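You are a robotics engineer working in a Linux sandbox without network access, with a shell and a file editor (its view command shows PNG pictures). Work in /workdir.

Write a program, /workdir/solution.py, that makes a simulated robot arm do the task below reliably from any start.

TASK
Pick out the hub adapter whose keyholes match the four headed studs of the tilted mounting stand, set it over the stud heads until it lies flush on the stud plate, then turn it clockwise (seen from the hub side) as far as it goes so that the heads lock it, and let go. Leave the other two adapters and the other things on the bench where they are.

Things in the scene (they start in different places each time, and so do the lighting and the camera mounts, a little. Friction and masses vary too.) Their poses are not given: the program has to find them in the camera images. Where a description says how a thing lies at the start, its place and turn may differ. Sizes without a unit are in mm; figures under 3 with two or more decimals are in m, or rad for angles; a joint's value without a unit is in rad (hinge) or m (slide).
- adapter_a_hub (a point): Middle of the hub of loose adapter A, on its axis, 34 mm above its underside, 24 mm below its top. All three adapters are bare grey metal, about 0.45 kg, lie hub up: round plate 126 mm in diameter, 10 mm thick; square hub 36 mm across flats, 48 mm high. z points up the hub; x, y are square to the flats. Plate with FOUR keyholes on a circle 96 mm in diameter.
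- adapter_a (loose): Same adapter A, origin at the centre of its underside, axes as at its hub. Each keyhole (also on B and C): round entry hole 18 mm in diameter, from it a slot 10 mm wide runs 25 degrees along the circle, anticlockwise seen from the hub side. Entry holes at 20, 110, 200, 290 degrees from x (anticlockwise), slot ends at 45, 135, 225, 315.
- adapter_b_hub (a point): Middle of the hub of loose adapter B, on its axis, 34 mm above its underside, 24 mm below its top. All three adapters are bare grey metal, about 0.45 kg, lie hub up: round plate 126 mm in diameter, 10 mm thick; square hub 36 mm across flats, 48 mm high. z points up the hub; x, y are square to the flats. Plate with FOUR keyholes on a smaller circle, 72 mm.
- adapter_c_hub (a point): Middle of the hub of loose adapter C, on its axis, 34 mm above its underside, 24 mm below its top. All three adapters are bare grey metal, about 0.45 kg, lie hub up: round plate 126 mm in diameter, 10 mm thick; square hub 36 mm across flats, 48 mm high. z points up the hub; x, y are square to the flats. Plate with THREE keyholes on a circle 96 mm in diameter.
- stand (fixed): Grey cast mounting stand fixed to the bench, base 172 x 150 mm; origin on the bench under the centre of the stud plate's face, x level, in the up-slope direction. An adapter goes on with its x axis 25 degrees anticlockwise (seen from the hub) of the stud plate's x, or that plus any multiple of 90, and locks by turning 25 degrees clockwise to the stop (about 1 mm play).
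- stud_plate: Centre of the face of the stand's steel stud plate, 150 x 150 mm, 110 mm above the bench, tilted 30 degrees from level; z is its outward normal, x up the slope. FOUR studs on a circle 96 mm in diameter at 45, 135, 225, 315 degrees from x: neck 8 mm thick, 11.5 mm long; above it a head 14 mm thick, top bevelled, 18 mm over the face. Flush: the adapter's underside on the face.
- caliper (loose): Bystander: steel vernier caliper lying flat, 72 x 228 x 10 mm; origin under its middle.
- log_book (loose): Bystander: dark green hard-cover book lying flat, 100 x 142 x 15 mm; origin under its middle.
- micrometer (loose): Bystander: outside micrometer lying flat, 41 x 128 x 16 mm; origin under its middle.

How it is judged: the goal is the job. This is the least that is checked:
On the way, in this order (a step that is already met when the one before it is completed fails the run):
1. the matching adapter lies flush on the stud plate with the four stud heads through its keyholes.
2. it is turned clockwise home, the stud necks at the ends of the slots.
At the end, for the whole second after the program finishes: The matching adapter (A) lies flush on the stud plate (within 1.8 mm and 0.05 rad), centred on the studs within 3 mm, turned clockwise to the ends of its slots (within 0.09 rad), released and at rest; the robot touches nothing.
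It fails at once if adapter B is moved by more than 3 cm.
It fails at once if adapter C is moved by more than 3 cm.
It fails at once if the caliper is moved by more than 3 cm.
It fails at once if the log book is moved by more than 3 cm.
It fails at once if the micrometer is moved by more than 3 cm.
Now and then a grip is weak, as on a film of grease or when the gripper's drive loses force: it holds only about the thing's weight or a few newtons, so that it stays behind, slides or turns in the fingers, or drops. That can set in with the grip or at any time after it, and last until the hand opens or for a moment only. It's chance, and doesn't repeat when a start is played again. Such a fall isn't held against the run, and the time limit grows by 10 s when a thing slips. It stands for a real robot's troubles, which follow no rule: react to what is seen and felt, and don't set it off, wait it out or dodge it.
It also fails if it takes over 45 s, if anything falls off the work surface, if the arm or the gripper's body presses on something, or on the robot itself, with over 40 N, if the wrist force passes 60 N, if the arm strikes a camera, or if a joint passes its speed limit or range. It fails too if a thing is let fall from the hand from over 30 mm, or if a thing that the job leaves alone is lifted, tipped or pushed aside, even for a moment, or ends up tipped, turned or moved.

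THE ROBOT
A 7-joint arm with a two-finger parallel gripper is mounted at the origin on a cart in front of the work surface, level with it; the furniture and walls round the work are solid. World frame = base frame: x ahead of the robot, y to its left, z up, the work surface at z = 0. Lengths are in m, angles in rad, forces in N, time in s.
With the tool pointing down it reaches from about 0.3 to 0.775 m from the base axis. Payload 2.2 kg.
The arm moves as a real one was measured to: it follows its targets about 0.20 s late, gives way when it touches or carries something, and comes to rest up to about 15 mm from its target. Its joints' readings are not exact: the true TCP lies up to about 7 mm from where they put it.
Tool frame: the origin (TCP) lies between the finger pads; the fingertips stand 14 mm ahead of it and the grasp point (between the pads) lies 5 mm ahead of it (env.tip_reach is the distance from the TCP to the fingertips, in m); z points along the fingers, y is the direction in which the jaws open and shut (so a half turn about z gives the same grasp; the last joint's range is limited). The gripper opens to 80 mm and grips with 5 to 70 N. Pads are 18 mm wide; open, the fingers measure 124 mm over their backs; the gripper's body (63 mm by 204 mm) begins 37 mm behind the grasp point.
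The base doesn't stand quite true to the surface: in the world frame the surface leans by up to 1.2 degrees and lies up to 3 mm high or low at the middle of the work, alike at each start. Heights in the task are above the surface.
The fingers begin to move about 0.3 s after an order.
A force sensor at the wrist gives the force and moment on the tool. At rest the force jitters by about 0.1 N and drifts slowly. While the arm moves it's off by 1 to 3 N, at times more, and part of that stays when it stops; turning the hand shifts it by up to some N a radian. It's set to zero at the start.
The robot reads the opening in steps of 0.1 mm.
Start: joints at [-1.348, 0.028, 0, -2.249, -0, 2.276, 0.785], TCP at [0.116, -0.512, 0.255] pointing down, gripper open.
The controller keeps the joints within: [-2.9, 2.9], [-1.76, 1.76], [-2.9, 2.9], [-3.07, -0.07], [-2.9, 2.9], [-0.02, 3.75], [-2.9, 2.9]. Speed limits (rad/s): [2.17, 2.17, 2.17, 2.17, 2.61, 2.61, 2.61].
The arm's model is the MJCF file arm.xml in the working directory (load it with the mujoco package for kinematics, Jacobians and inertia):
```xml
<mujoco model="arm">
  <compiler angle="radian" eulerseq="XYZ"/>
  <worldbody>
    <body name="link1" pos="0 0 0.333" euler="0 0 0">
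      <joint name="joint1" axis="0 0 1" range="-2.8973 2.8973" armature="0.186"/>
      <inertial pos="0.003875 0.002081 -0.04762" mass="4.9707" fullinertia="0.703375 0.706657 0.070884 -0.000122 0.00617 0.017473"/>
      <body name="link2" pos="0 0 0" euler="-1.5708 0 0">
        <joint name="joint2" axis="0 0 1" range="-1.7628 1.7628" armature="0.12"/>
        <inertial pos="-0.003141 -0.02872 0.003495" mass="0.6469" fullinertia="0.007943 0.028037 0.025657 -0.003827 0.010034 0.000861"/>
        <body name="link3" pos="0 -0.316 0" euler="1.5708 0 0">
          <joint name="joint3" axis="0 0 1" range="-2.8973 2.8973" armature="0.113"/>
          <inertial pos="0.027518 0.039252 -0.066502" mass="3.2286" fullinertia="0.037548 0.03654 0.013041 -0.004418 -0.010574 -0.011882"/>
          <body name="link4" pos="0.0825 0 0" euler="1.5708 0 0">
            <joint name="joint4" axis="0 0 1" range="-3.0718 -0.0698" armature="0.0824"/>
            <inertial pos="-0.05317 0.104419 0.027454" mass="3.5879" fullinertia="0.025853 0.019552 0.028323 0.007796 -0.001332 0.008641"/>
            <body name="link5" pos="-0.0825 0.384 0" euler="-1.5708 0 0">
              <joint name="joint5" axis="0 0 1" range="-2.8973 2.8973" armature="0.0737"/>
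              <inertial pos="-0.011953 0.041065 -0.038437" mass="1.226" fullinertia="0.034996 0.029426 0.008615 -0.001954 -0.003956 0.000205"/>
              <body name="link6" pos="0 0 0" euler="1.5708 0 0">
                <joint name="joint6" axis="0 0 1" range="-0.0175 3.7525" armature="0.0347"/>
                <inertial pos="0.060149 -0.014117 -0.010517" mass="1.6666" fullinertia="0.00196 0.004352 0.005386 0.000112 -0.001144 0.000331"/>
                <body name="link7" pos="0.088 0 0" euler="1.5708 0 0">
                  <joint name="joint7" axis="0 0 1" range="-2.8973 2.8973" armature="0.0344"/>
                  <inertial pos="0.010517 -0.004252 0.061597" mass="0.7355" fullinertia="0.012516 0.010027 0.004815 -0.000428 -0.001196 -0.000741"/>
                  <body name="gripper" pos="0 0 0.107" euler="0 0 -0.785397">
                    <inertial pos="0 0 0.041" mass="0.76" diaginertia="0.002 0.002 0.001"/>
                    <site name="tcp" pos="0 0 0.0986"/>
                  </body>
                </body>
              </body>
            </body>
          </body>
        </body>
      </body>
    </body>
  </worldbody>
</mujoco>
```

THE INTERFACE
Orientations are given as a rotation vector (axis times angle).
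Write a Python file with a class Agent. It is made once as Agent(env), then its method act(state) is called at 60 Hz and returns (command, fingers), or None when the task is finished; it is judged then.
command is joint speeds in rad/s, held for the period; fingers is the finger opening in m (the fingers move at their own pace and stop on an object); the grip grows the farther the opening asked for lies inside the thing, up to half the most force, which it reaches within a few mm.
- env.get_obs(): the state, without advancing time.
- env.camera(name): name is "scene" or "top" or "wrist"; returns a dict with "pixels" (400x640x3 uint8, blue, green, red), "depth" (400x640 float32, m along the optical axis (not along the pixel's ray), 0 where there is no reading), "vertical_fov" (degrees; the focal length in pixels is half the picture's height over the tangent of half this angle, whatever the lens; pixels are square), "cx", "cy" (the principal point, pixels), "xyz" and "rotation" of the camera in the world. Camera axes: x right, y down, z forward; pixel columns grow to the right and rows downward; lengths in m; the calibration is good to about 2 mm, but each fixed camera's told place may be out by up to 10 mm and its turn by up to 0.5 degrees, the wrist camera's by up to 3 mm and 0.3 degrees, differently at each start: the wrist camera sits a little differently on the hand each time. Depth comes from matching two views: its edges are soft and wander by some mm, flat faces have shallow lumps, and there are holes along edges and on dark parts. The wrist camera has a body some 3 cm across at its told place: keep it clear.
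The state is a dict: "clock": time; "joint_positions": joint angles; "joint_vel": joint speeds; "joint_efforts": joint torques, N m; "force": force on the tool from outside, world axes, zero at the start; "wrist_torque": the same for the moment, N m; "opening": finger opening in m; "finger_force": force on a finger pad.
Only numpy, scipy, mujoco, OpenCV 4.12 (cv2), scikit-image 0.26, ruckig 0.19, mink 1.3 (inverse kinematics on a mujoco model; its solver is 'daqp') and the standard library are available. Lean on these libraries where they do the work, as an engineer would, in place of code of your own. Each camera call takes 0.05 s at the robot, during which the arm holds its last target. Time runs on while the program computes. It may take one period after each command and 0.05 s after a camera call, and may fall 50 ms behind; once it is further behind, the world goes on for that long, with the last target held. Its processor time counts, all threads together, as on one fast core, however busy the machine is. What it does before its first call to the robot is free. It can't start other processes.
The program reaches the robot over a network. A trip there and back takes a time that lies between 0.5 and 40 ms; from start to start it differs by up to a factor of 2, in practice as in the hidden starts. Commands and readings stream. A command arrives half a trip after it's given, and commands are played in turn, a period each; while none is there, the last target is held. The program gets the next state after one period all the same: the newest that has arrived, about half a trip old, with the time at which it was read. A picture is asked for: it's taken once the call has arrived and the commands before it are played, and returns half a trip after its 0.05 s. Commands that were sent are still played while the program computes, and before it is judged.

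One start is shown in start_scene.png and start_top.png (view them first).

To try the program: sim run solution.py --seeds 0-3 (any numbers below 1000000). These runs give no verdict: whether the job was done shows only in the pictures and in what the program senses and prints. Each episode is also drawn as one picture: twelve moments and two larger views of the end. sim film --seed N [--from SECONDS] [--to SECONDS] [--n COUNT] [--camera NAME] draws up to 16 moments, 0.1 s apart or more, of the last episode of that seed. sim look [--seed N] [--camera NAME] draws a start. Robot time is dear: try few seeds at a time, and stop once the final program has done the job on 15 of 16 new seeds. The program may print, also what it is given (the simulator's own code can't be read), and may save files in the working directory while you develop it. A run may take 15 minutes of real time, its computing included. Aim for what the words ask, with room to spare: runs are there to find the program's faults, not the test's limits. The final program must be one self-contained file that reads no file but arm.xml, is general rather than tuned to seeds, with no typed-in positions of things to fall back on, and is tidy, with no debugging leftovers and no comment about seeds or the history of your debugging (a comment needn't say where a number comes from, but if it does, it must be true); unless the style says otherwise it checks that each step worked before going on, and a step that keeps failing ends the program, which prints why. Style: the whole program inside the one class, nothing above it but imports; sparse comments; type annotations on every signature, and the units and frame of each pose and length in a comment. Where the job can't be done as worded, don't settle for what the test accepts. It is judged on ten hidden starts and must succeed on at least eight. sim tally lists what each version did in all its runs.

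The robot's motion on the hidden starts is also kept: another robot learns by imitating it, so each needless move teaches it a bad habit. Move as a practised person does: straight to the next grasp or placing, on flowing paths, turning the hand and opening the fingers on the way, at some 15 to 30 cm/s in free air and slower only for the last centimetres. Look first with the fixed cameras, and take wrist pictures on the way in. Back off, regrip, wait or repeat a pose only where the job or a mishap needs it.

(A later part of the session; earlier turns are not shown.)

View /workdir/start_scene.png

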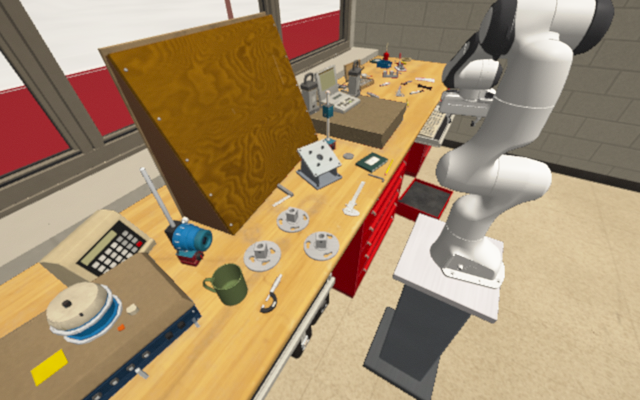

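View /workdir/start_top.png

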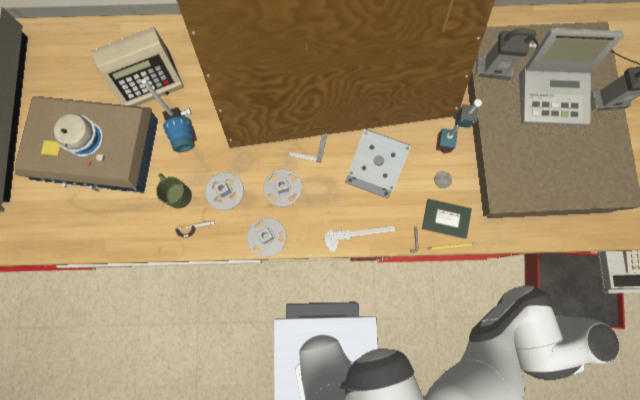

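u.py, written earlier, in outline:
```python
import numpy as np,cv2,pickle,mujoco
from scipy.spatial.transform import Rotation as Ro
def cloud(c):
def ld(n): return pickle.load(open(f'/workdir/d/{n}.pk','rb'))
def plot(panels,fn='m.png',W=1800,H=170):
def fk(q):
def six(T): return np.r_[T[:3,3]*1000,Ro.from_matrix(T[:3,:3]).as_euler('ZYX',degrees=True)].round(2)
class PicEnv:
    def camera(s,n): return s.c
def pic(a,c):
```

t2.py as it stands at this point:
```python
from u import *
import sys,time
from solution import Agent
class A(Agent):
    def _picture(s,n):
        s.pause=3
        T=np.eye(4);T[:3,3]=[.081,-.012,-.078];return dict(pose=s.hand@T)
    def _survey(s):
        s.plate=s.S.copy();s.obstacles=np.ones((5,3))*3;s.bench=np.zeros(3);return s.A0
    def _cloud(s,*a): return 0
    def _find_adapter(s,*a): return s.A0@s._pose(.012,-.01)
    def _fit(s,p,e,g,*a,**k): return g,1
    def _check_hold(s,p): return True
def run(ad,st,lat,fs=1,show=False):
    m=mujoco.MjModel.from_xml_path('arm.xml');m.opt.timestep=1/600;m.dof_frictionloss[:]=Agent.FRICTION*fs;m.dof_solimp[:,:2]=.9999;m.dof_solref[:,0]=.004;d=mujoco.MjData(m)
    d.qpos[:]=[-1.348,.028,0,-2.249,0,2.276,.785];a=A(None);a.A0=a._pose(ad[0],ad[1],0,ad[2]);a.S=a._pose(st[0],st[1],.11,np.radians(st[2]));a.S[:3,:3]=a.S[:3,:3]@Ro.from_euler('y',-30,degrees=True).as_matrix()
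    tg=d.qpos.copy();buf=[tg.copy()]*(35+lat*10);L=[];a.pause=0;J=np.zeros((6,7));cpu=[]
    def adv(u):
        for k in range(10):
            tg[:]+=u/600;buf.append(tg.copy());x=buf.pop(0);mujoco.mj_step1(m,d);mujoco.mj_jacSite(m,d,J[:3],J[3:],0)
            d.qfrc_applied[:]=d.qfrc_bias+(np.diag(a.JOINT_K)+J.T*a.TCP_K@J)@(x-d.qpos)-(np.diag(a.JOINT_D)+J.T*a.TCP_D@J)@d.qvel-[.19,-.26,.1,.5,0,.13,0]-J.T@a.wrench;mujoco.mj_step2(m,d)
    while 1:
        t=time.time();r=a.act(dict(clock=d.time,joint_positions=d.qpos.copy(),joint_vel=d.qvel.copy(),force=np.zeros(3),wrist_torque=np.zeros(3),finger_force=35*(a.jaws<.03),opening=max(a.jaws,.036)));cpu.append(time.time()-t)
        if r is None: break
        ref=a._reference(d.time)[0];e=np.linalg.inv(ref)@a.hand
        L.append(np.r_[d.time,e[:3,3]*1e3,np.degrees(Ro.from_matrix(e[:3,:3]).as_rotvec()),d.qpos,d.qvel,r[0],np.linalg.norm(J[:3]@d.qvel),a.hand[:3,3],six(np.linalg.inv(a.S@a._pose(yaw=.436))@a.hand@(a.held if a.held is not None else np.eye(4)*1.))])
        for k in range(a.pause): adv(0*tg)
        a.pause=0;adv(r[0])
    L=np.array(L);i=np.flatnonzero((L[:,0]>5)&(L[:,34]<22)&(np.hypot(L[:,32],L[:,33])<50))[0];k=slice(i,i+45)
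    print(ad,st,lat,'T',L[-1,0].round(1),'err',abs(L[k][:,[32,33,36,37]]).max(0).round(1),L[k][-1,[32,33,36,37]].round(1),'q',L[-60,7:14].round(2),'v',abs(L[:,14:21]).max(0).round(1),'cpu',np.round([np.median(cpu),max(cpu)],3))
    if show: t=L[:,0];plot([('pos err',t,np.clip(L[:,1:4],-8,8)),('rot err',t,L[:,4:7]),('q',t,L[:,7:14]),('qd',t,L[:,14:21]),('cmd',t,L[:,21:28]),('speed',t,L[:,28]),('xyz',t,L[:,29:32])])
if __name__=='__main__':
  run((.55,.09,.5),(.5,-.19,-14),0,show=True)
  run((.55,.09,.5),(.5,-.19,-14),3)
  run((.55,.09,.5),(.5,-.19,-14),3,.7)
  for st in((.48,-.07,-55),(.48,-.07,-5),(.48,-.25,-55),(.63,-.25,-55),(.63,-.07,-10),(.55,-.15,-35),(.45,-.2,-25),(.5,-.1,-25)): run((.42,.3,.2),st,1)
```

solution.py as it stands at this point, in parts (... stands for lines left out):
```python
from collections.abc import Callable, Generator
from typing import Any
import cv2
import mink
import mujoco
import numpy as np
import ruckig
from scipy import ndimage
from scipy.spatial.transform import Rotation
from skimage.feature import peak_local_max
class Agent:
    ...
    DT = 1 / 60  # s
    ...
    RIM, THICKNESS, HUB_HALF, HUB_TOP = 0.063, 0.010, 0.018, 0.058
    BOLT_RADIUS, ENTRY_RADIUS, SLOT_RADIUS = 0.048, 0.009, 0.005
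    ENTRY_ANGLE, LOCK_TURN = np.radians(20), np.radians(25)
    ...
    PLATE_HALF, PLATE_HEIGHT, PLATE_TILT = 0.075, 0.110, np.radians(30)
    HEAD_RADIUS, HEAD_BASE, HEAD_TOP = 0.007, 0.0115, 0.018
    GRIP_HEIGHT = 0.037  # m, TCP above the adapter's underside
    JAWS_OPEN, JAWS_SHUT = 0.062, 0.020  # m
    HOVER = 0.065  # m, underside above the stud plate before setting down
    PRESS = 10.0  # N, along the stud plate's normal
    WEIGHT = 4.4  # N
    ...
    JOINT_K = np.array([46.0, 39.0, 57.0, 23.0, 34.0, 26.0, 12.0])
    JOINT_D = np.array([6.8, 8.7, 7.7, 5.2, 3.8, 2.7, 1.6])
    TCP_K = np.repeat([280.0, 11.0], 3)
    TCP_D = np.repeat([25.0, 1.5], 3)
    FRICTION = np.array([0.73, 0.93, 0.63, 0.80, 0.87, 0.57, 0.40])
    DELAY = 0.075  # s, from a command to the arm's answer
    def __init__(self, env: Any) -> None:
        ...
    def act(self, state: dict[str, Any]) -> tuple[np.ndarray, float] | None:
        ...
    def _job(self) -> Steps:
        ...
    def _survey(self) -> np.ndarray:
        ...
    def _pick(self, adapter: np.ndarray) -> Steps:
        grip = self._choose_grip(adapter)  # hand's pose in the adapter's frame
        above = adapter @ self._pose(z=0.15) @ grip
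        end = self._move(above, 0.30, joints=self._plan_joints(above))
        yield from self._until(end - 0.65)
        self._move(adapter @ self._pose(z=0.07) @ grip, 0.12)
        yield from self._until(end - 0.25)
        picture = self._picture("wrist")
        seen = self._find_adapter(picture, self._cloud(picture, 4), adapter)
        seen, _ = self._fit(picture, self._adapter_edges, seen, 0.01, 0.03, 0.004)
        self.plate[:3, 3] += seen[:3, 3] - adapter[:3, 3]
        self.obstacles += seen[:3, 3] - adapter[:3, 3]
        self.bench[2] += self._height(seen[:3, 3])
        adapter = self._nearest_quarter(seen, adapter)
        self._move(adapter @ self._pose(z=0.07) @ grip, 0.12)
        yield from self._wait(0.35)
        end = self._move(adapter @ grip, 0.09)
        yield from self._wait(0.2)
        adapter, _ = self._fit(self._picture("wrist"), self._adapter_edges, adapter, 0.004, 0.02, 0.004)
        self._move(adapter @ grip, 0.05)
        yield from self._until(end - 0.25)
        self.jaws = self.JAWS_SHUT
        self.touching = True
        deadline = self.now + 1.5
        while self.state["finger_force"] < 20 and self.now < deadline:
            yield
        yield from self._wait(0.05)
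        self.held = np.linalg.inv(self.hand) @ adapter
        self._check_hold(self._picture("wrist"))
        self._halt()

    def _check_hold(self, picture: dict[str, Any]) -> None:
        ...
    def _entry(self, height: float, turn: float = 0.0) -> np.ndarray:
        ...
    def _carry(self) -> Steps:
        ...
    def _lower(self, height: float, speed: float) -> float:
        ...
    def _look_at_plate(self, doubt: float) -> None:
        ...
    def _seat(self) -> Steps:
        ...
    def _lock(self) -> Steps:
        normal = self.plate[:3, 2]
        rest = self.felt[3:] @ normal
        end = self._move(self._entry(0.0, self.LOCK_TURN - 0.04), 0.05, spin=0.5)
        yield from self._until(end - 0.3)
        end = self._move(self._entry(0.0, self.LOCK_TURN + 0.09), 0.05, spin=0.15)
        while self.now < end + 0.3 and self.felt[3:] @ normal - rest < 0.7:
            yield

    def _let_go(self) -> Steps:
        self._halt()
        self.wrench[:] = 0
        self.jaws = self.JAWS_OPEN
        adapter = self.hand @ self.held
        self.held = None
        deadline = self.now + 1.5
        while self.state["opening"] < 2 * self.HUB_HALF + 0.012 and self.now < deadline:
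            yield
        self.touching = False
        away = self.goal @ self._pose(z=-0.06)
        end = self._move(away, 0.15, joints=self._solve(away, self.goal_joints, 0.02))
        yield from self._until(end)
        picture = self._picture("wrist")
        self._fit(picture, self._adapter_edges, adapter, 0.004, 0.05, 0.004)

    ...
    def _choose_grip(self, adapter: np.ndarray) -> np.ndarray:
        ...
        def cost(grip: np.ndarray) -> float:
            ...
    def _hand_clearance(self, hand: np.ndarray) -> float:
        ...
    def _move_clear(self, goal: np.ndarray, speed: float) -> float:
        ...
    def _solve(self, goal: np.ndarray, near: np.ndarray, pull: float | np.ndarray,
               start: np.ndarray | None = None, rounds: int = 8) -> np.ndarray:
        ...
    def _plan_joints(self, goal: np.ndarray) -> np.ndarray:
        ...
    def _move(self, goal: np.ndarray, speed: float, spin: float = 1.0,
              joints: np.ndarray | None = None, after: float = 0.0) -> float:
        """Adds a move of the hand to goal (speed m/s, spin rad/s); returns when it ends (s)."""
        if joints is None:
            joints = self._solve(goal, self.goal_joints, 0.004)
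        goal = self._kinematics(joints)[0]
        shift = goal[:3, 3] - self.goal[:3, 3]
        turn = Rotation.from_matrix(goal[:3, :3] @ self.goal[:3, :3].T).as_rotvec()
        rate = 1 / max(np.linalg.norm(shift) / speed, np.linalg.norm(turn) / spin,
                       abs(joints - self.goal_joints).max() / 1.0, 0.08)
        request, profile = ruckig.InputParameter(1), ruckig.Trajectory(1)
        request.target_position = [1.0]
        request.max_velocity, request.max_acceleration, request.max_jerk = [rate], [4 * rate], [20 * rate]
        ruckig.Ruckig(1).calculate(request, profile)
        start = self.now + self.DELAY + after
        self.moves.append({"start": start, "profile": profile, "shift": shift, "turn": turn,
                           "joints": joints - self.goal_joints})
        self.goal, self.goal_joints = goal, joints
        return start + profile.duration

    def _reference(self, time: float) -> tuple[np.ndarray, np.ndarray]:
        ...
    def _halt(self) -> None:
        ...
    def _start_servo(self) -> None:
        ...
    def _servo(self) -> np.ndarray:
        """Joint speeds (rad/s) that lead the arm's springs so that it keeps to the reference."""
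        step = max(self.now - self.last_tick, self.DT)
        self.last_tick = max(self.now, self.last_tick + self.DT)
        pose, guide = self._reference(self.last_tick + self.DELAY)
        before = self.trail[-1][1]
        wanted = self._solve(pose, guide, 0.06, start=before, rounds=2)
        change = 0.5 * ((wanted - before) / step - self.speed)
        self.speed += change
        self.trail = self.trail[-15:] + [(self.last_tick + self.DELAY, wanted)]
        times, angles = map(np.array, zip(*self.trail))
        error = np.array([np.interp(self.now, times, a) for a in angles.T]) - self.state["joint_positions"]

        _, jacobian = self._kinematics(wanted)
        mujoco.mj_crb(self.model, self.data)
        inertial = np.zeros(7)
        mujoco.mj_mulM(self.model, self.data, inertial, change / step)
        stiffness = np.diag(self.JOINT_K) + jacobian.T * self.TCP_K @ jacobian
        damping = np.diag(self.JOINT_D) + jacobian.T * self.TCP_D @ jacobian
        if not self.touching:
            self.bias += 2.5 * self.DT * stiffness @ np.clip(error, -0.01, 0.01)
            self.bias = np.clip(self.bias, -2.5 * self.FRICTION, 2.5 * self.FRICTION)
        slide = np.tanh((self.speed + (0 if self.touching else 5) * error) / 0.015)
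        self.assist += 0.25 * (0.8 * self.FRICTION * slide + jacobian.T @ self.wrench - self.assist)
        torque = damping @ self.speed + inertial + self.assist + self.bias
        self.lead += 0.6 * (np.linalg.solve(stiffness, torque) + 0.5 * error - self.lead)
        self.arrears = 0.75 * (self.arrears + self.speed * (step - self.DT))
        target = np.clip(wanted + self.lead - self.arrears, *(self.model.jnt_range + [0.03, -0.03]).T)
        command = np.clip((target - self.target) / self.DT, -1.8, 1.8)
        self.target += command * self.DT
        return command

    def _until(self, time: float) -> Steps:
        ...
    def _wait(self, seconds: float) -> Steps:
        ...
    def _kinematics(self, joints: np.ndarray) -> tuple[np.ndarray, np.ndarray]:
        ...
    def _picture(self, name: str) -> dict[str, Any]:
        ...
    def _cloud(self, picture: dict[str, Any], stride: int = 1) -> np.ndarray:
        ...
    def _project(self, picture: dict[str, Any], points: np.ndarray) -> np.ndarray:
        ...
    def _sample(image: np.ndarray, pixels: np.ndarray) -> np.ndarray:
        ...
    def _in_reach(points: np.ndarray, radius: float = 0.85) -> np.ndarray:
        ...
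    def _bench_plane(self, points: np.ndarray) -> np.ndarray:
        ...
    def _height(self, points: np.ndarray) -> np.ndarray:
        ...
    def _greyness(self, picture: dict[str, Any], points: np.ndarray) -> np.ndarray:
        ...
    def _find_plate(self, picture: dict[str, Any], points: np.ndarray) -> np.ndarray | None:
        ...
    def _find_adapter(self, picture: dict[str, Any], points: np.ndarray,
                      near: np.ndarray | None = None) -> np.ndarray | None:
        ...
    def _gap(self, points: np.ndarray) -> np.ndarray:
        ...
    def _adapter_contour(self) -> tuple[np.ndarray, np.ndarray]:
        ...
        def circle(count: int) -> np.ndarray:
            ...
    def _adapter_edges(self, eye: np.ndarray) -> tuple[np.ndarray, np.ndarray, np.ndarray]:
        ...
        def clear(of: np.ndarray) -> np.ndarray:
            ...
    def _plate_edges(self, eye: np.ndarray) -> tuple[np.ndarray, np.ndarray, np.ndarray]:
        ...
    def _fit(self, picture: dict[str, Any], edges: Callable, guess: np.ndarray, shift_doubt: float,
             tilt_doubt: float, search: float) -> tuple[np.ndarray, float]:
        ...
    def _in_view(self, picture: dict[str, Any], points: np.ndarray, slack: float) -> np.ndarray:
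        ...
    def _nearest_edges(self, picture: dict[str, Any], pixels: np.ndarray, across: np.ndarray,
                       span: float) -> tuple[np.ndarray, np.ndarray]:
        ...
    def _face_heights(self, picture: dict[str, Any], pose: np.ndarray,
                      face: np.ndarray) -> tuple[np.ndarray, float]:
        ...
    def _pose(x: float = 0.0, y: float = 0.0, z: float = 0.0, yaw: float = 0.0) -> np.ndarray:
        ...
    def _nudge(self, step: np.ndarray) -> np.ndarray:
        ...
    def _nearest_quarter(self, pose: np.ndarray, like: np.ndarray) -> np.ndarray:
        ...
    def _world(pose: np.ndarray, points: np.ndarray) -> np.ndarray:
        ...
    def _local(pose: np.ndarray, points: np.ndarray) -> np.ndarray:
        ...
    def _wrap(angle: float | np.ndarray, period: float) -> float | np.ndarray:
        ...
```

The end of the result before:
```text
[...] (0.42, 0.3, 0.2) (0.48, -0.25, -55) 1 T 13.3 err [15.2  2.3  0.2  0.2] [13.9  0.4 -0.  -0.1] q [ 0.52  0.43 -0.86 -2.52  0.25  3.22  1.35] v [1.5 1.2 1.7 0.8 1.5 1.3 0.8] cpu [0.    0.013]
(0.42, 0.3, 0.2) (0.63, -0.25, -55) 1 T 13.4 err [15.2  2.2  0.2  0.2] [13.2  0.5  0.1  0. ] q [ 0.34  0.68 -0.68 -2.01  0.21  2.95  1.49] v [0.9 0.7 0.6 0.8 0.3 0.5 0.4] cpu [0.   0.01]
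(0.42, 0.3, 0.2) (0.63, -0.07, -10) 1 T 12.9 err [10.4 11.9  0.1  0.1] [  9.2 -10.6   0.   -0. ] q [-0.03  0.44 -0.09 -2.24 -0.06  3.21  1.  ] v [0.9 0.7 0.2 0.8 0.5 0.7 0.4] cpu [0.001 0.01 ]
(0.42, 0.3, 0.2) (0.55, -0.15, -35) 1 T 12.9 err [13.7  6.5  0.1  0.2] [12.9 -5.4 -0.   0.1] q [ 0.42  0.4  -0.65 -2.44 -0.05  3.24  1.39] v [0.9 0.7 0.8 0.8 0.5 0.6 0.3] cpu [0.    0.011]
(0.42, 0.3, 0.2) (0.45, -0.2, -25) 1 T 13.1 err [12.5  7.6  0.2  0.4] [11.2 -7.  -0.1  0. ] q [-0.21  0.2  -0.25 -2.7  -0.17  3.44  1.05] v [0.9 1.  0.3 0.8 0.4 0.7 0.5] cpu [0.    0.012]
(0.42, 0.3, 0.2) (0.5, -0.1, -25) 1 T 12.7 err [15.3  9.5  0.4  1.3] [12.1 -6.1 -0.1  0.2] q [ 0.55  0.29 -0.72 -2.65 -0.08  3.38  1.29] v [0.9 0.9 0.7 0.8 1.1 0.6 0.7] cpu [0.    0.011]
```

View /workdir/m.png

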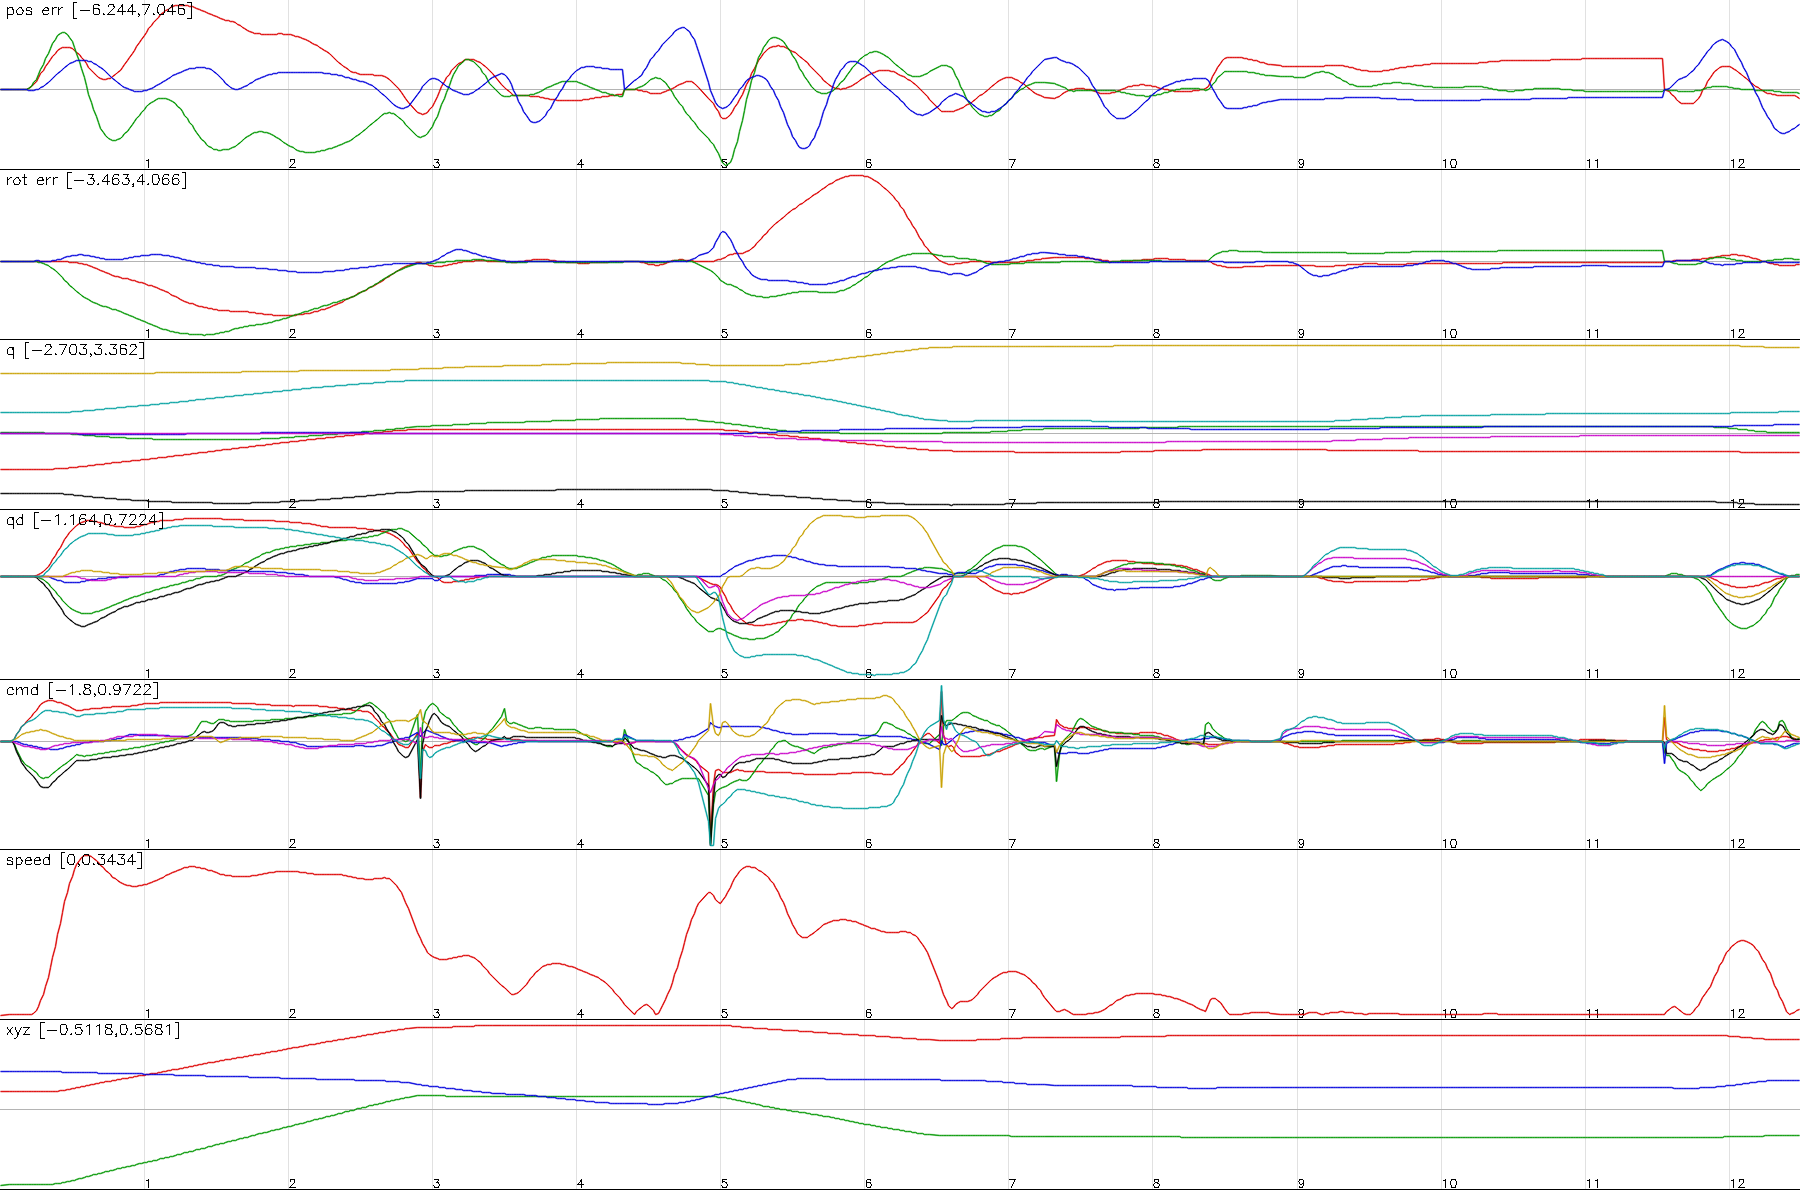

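```bash
cd /workdir; cat > ed.py <<'E'
s=open('solution.py').read()
def rep(a,b):
    global s
    assert s.count(a)==1,(s.count(a),a)
    s=s.replace(a,b);open('solution.py','w').write(s)
def block(a,b,new):
    global s
    i=s.index(a);j=s.index(b,i);s=s[:i]+new+s[j:];open('solution.py','w').write(s)
E
python - <<'E'
from ed import *
rep('guide, 0.06,','guide, 0.1,');rep('-1.8, 1.8','-1.6, 1.6');rep('.max() / 1.0, 0.08','.max() / 0.9, 0.08')
rep('''        end = self._move(self._entry(0.0, self.LOCK_TURN - 0.04), 0.05, spin=0.5)''','''        end = self._twist(self.LOCK_TURN - 0.04, 0.5)''')
rep('''self._move(self._entry(0.0, self.LOCK_TURN + 0.09), 0.05, spin=0.15)''','self._twist(self.LOCK_TURN + 0.09, 0.15)')
rep('''    def _let_go''','''    def _twist(self, turn: float, spin: float) -> float:
        """Turns the adapter to turn (rad) past its entry at spin (rad/s); returns when it ends (s)."""
        goal = self._entry(0.0, turn)
        return self._move(goal, 0.05, spin, self._solve(goal, self.seated + np.eye(7)[6] * turn, 0.003))

    def _let_go''')
E
sed -i 's/np.linalg.inv(a.S@a._pose/np.linalg.inv(a.plate@a._pose/' t2.py; OMP_NUM_THREADS=1 python t2.py
cat > tail.py <<'E'


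import pickle, time as _t
_B = Agent
def _six(T): return np.r_[T[:3,3]*1000,Rotation.from_matrix(T[:3,:3]).as_euler('ZYX',degrees=True)].round(1).tolist()
class Agent(_B):
    def __init__(s, env):
        super().__init__(env); s.L=[]; s.F=[]; s.E=[]
    def _fit(s, p, e, g, *a, **k):
        r=super()._fit(p,e,g,*a,**k)
        s.F.append(dict(t=s.now,p={k:v for k,v in p.items() if k!='colour'},e=e.__name__,g=g.copy(),a=a,T=r[0].copy(),sc=r[1],plate=None if getattr(s,'plate',None) is None else s.plate.copy(),mount=s.mount))
        return r
    def act(s, st):
        r=super().act(st)
        g=s.job;n=[]
        while g is not None and g.gi_frame is not None: n.append(g.gi_code.co_name);g=g.gi_yieldfrom
        n=[x for x in n if x not in('_job','_until','_wait')]
        if not s.E or s.E[-1][1]!=n: s.E.append((round(s.now,2),n))
        if r is not None: s.L.append(dict(st=st,hand=s.hand,ref=s._reference(s.now)[0],held=s.held,plate=s.plate.copy(),u=r[0],jaws=r[1],bias=s.bias.copy()))
        else:
            print(' '.join(f"{t}:{'/'.join(n)}" for t,n in s.E))
            pickle.dump(dict(L=s.L,F=s.F,E=s.E),open(f'/workdir/d/run_{_t.time_ns()}.pk','wb'))
        return r
E
cat > go.sh <<'E'
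cd /workdir; cat solution.py ${INJ:-} tail.py > dev.py
for s in "$@"; do sim run dev.py --seeds $s; f=$(ls d/run_* 2>/dev/null) && mv $f d/r$s.pk; done
E
cat > an.py <<'E'
from u import *
import sys
from solution import Agent
a=Agent(None);inv=np.linalg.inv
def an(n,show):
    d=ld('r'+n);L=d['L'];ims=[];print('==',n)
    for f in d['F']:
        hand=f['p']['pose']@inv(f['mount']);ad=f['e']=='_adapter_edges'
        if show: print(f"{f['t']:.2f} {f['e'][1:3]} {f['sc']:.2f} d",six(inv(f['g'])@f['T']).round(1),'hand' if ad else 'world',six(inv(hand@np.diag([1,-1,-1,1]))@f['T'] if ad else f['T']).round(1),six(inv(f['plate'])@f['T']).round(1) if ad and f['t']>6 else '')
        p=pic(a,f['p'])
        if ims and last is not None and last==f['t']: f2=dict(p);f2['pixels']=ims.pop();p=f2
        last=f['t'];ims.append(draw(a,p,getattr(a,f['e']),f['T'],1))
    ims=ims[1:][-12:]
    while len(ims)%3: ims.append(ims[0]*0)
    cv2.imwrite('m2.png',np.vstack([np.hstack(ims[i:i+3]) for i in range(0,len(ims),3)]))
    g=lambda k:np.array([l['st'][k] for l in L]);t=g('clock');e=np.array([six(inv(l['ref'])@l['hand']) for l in L]);P=np.array([l['hand'][:3,3] for l in L]);R=L[-1]['plate'][:3,:3]
    rel=np.array([six(inv(l['plate'])@l['hand']@l['held']) if l['held'] is not None else np.zeros(6) for l in L]);rel[:,3]=(rel[:,3]+30)%90-30
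    plot([('pos err',t,np.clip(e[:,:3],-8,8)),('rot err zyx',t,np.clip(e[:,3:],-3,3)),('rel xy',t,np.clip(rel[:,:2],-5,5)),('rel z,yaw',t,np.clip(rel[:,2:4],-5,40)),('F plate',t,g('force')@R),('M plate',t,g('wrist_torque')@R),('open,ff',t,np.c_[g('opening')*1e3,g('finger_force')]),('cmd',t,[l['u'] for l in L]),('speed',t,np.linalg.norm(np.gradient(P,t,axis=0),axis=1))],H=140)
if __name__=='__main__': an(sys.argv[1],1)
E
bash go.sh 1; python an.py 1
```

View /workdir/m.png

View /workdir/m2.png

```text
(0.55, 0.09, 0.5) (0.5, -0.19, -14) 0 T 12.7 err [2.4 1.3 0.3 0.4] [ 2.4 -1.3  0.2 -0.4] q [-0.62  0.27  0.17 -2.57 -0.3   3.36  0.97] v [0.7 0.7 0.2 0.5 0.4 0.6 1. ] cpu [0.001 0.033]
(0.55, 0.09, 0.5) (0.5, -0.19, -14) 3 T 12.7 err [2.3 2.5 0.3 0.3] [-1.9 -1.9  0.2  0. ] q [-0.61  0.28  0.16 -2.56 -0.3   3.37  0.96] v [0.7 0.7 0.2 0.5 0.4 0.7 1.1] cpu [0.001 0.019]
(0.55, 0.09, 0.5) (0.5, -0.19, -14) 3 T 12.7 err [2.4 4.1 0.4 0.4] [-2.1 -1.3  0.1 -0.1] q [-0.61  0.28  0.16 -2.56 -0.3   3.36  0.97] v [0.7 0.7 0.2 0.6 0.4 0.7 1. ] cpu [0.001 0.024]
(0.42, 0.3, 0.2) (0.48, -0.07, -55) 1 T 13.2 err [2.6 2.6 0.4 0.6] [ 2.6  2.6 -0.4  0.6] q [ 1.29  0.54 -1.21 -2.62  0.3   3.07  1.73] v [1.4 1.2 1.6 0.7 1.  0.5 0.5] cpu [0.001 0.032]
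(0.42, 0.3, 0.2) (0.48, -0.07, -5) 1 T 12.7 err [2.3 0.8 0.5 0.1] [ 2.3 -0.6 -0.5 -0.1] q [-0.18  0.18 -0.07 -2.73 -0.3   3.45  1.04] v [0.9 0.9 0.2 0.8 0.4 0.9 0.6] cpu [0.   0.01]
(0.42, 0.3, 0.2) (0.48, -0.25, -55) 1 T 13.3 err [2.5 0.8 0.5 0.2] [ 2.5  0.8 -0.5  0.1] q [ 0.49  0.42 -0.89 -2.52 -0.01  3.22  1.56] v [1.  0.8 1.  0.7 0.4 0.7 0.5] cpu [0.001 0.013]
(0.42, 0.3, 0.2) (0.63, -0.25, -55) 1 T 13.4 err [3.4 1.6 0.4 0.2] [ 3.4  1.6 -0.4  0.2] q [ 0.26  0.65 -0.62 -2.01 -0.    2.95  1.64] v [0.9 0.7 0.5 0.7 0.2 0.6 0.5] cpu [0.001 0.014]
(0.42, 0.3, 0.2) (0.63, -0.07, -10) 1 T 12.9 err [2.3 1.  0.4 0.1] [ 2.3 -1.  -0.4 -0.1] q [-0.09  0.44 -0.08 -2.23 -0.3   3.21  1.21] v [0.9 0.7 0.2 0.7 0.4 0.7 0.5] cpu [0.001 0.016]
(0.42, 0.3, 0.2) (0.55, -0.15, -35) 1 T 12.9 err [1.8 1.3 0.3 0.2] [ 1.8  0.7 -0.3  0.1] q [ 0.4   0.39 -0.67 -2.43 -0.3   3.24  1.61] v [0.9 0.7 0.7 0.7 0.5 0.6 0.6] cpu [0.    0.012]
(0.42, 0.3, 0.2) (0.45, -0.2, -25) 1 T 13.1 err [2.1 0.8 0.5 0.2] [ 2.1 -0.8 -0.5 -0.1] q [-0.1   0.2  -0.38 -2.7  -0.3   3.44  1.16] v [0.9 0.9 0.3 0.7 0.3 0.6 0.5] cpu [0.001 0.012]
(0.42, 0.3, 0.2) (0.5, -0.1, -25) 1 T 12.8 err [2.3 1.3 0.2 0.3] [-0.1  1.1 -0.   0. ] q [ 0.6   0.3  -0.81 -2.64 -0.3   3.38  1.48] v [0.9 0.8 0.6 0.7 1.  0.6 0.6] cpu [0.001 0.012]
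seed 1: ran (13.61 s)
  peaks (forces smoothed over 0.04 s; joint_speed as a share of its limit): {'wrist_N': 13.38, 'joint_speed': 0.42}
  printed:
    0.0: 0.12:_pick 4.99:_carry 7.4:_seat 8.97:_lock 10.85:_let_go 12.25:
seed 1 drawn, picture: /workdir/pics/film_8_1.png
1 run
== 1
0.00 pl 0.97 d [-2.8 -2.6  0.2  3.2  1.4  0.6] world [ 499.4 -185.7  105.4  -15.1  -28.6   -1.2] 
2.89 ad 1.00 d [ 0.3 -0.9 -1.3  1.1 -0.7  0.2] hand [  21.6    8.1 -170.     1.9   -1.3    0.4] 
3.48 ad 1.00 d [-0.6  1.  -0.2  0.  -0.  -0. ] hand [  -0.     0.4 -109.2   89.9   -0.     0. ] 
4.99 ad 0.93 d [ 2.1  1.1 -0.1  0.3  0.1  0.3] hand [ -1.9   1.6 -36.5  90.2   0.2   0.4] 
5.51 ad 0.92 d [ 0.   0.   0.1 -0.   0.   0.2] hand [ -1.9   1.6 -36.5  90.2   0.2   0.6] 
6.67 ad 0.85 d [ 0.1  0.   0.1 -0.  -0.1 -0. ] hand [ -2.    1.7 -36.4  90.2   0.1   0.5] [  1.1   6.3  63.9 113.7   1.9   1.4]
6.67 pl 0.95 d [-3.1 -0.9  7.2  0.7 -1.4  1. ] world [ 508.  -197.8  116.5  -14.3  -29.9   -0.6] 
7.40 ad 0.83 d [ 0.   0.   0.1 -0.  -0.1  0.3] hand [ -2.    1.7 -36.2  90.2   0.    0.8] [  0.2  -2.8  26.1 114.9   0.7   0.4]
7.40 pl 0.95 d [-1.6  0.  -0.1 -0.  -0.5  0.1] world [ 506.7 -197.4  115.7  -14.3  -30.4   -0.5] 
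12.25 ad 0.70 d [ 0.8  0.7  0.3  3.5 -0.   0.2] hand [ -2.    6.  -97.1  93.7  -2.8   2. ] [-0.5  1.1  0.2 92.4 -0.1  0.3]
```

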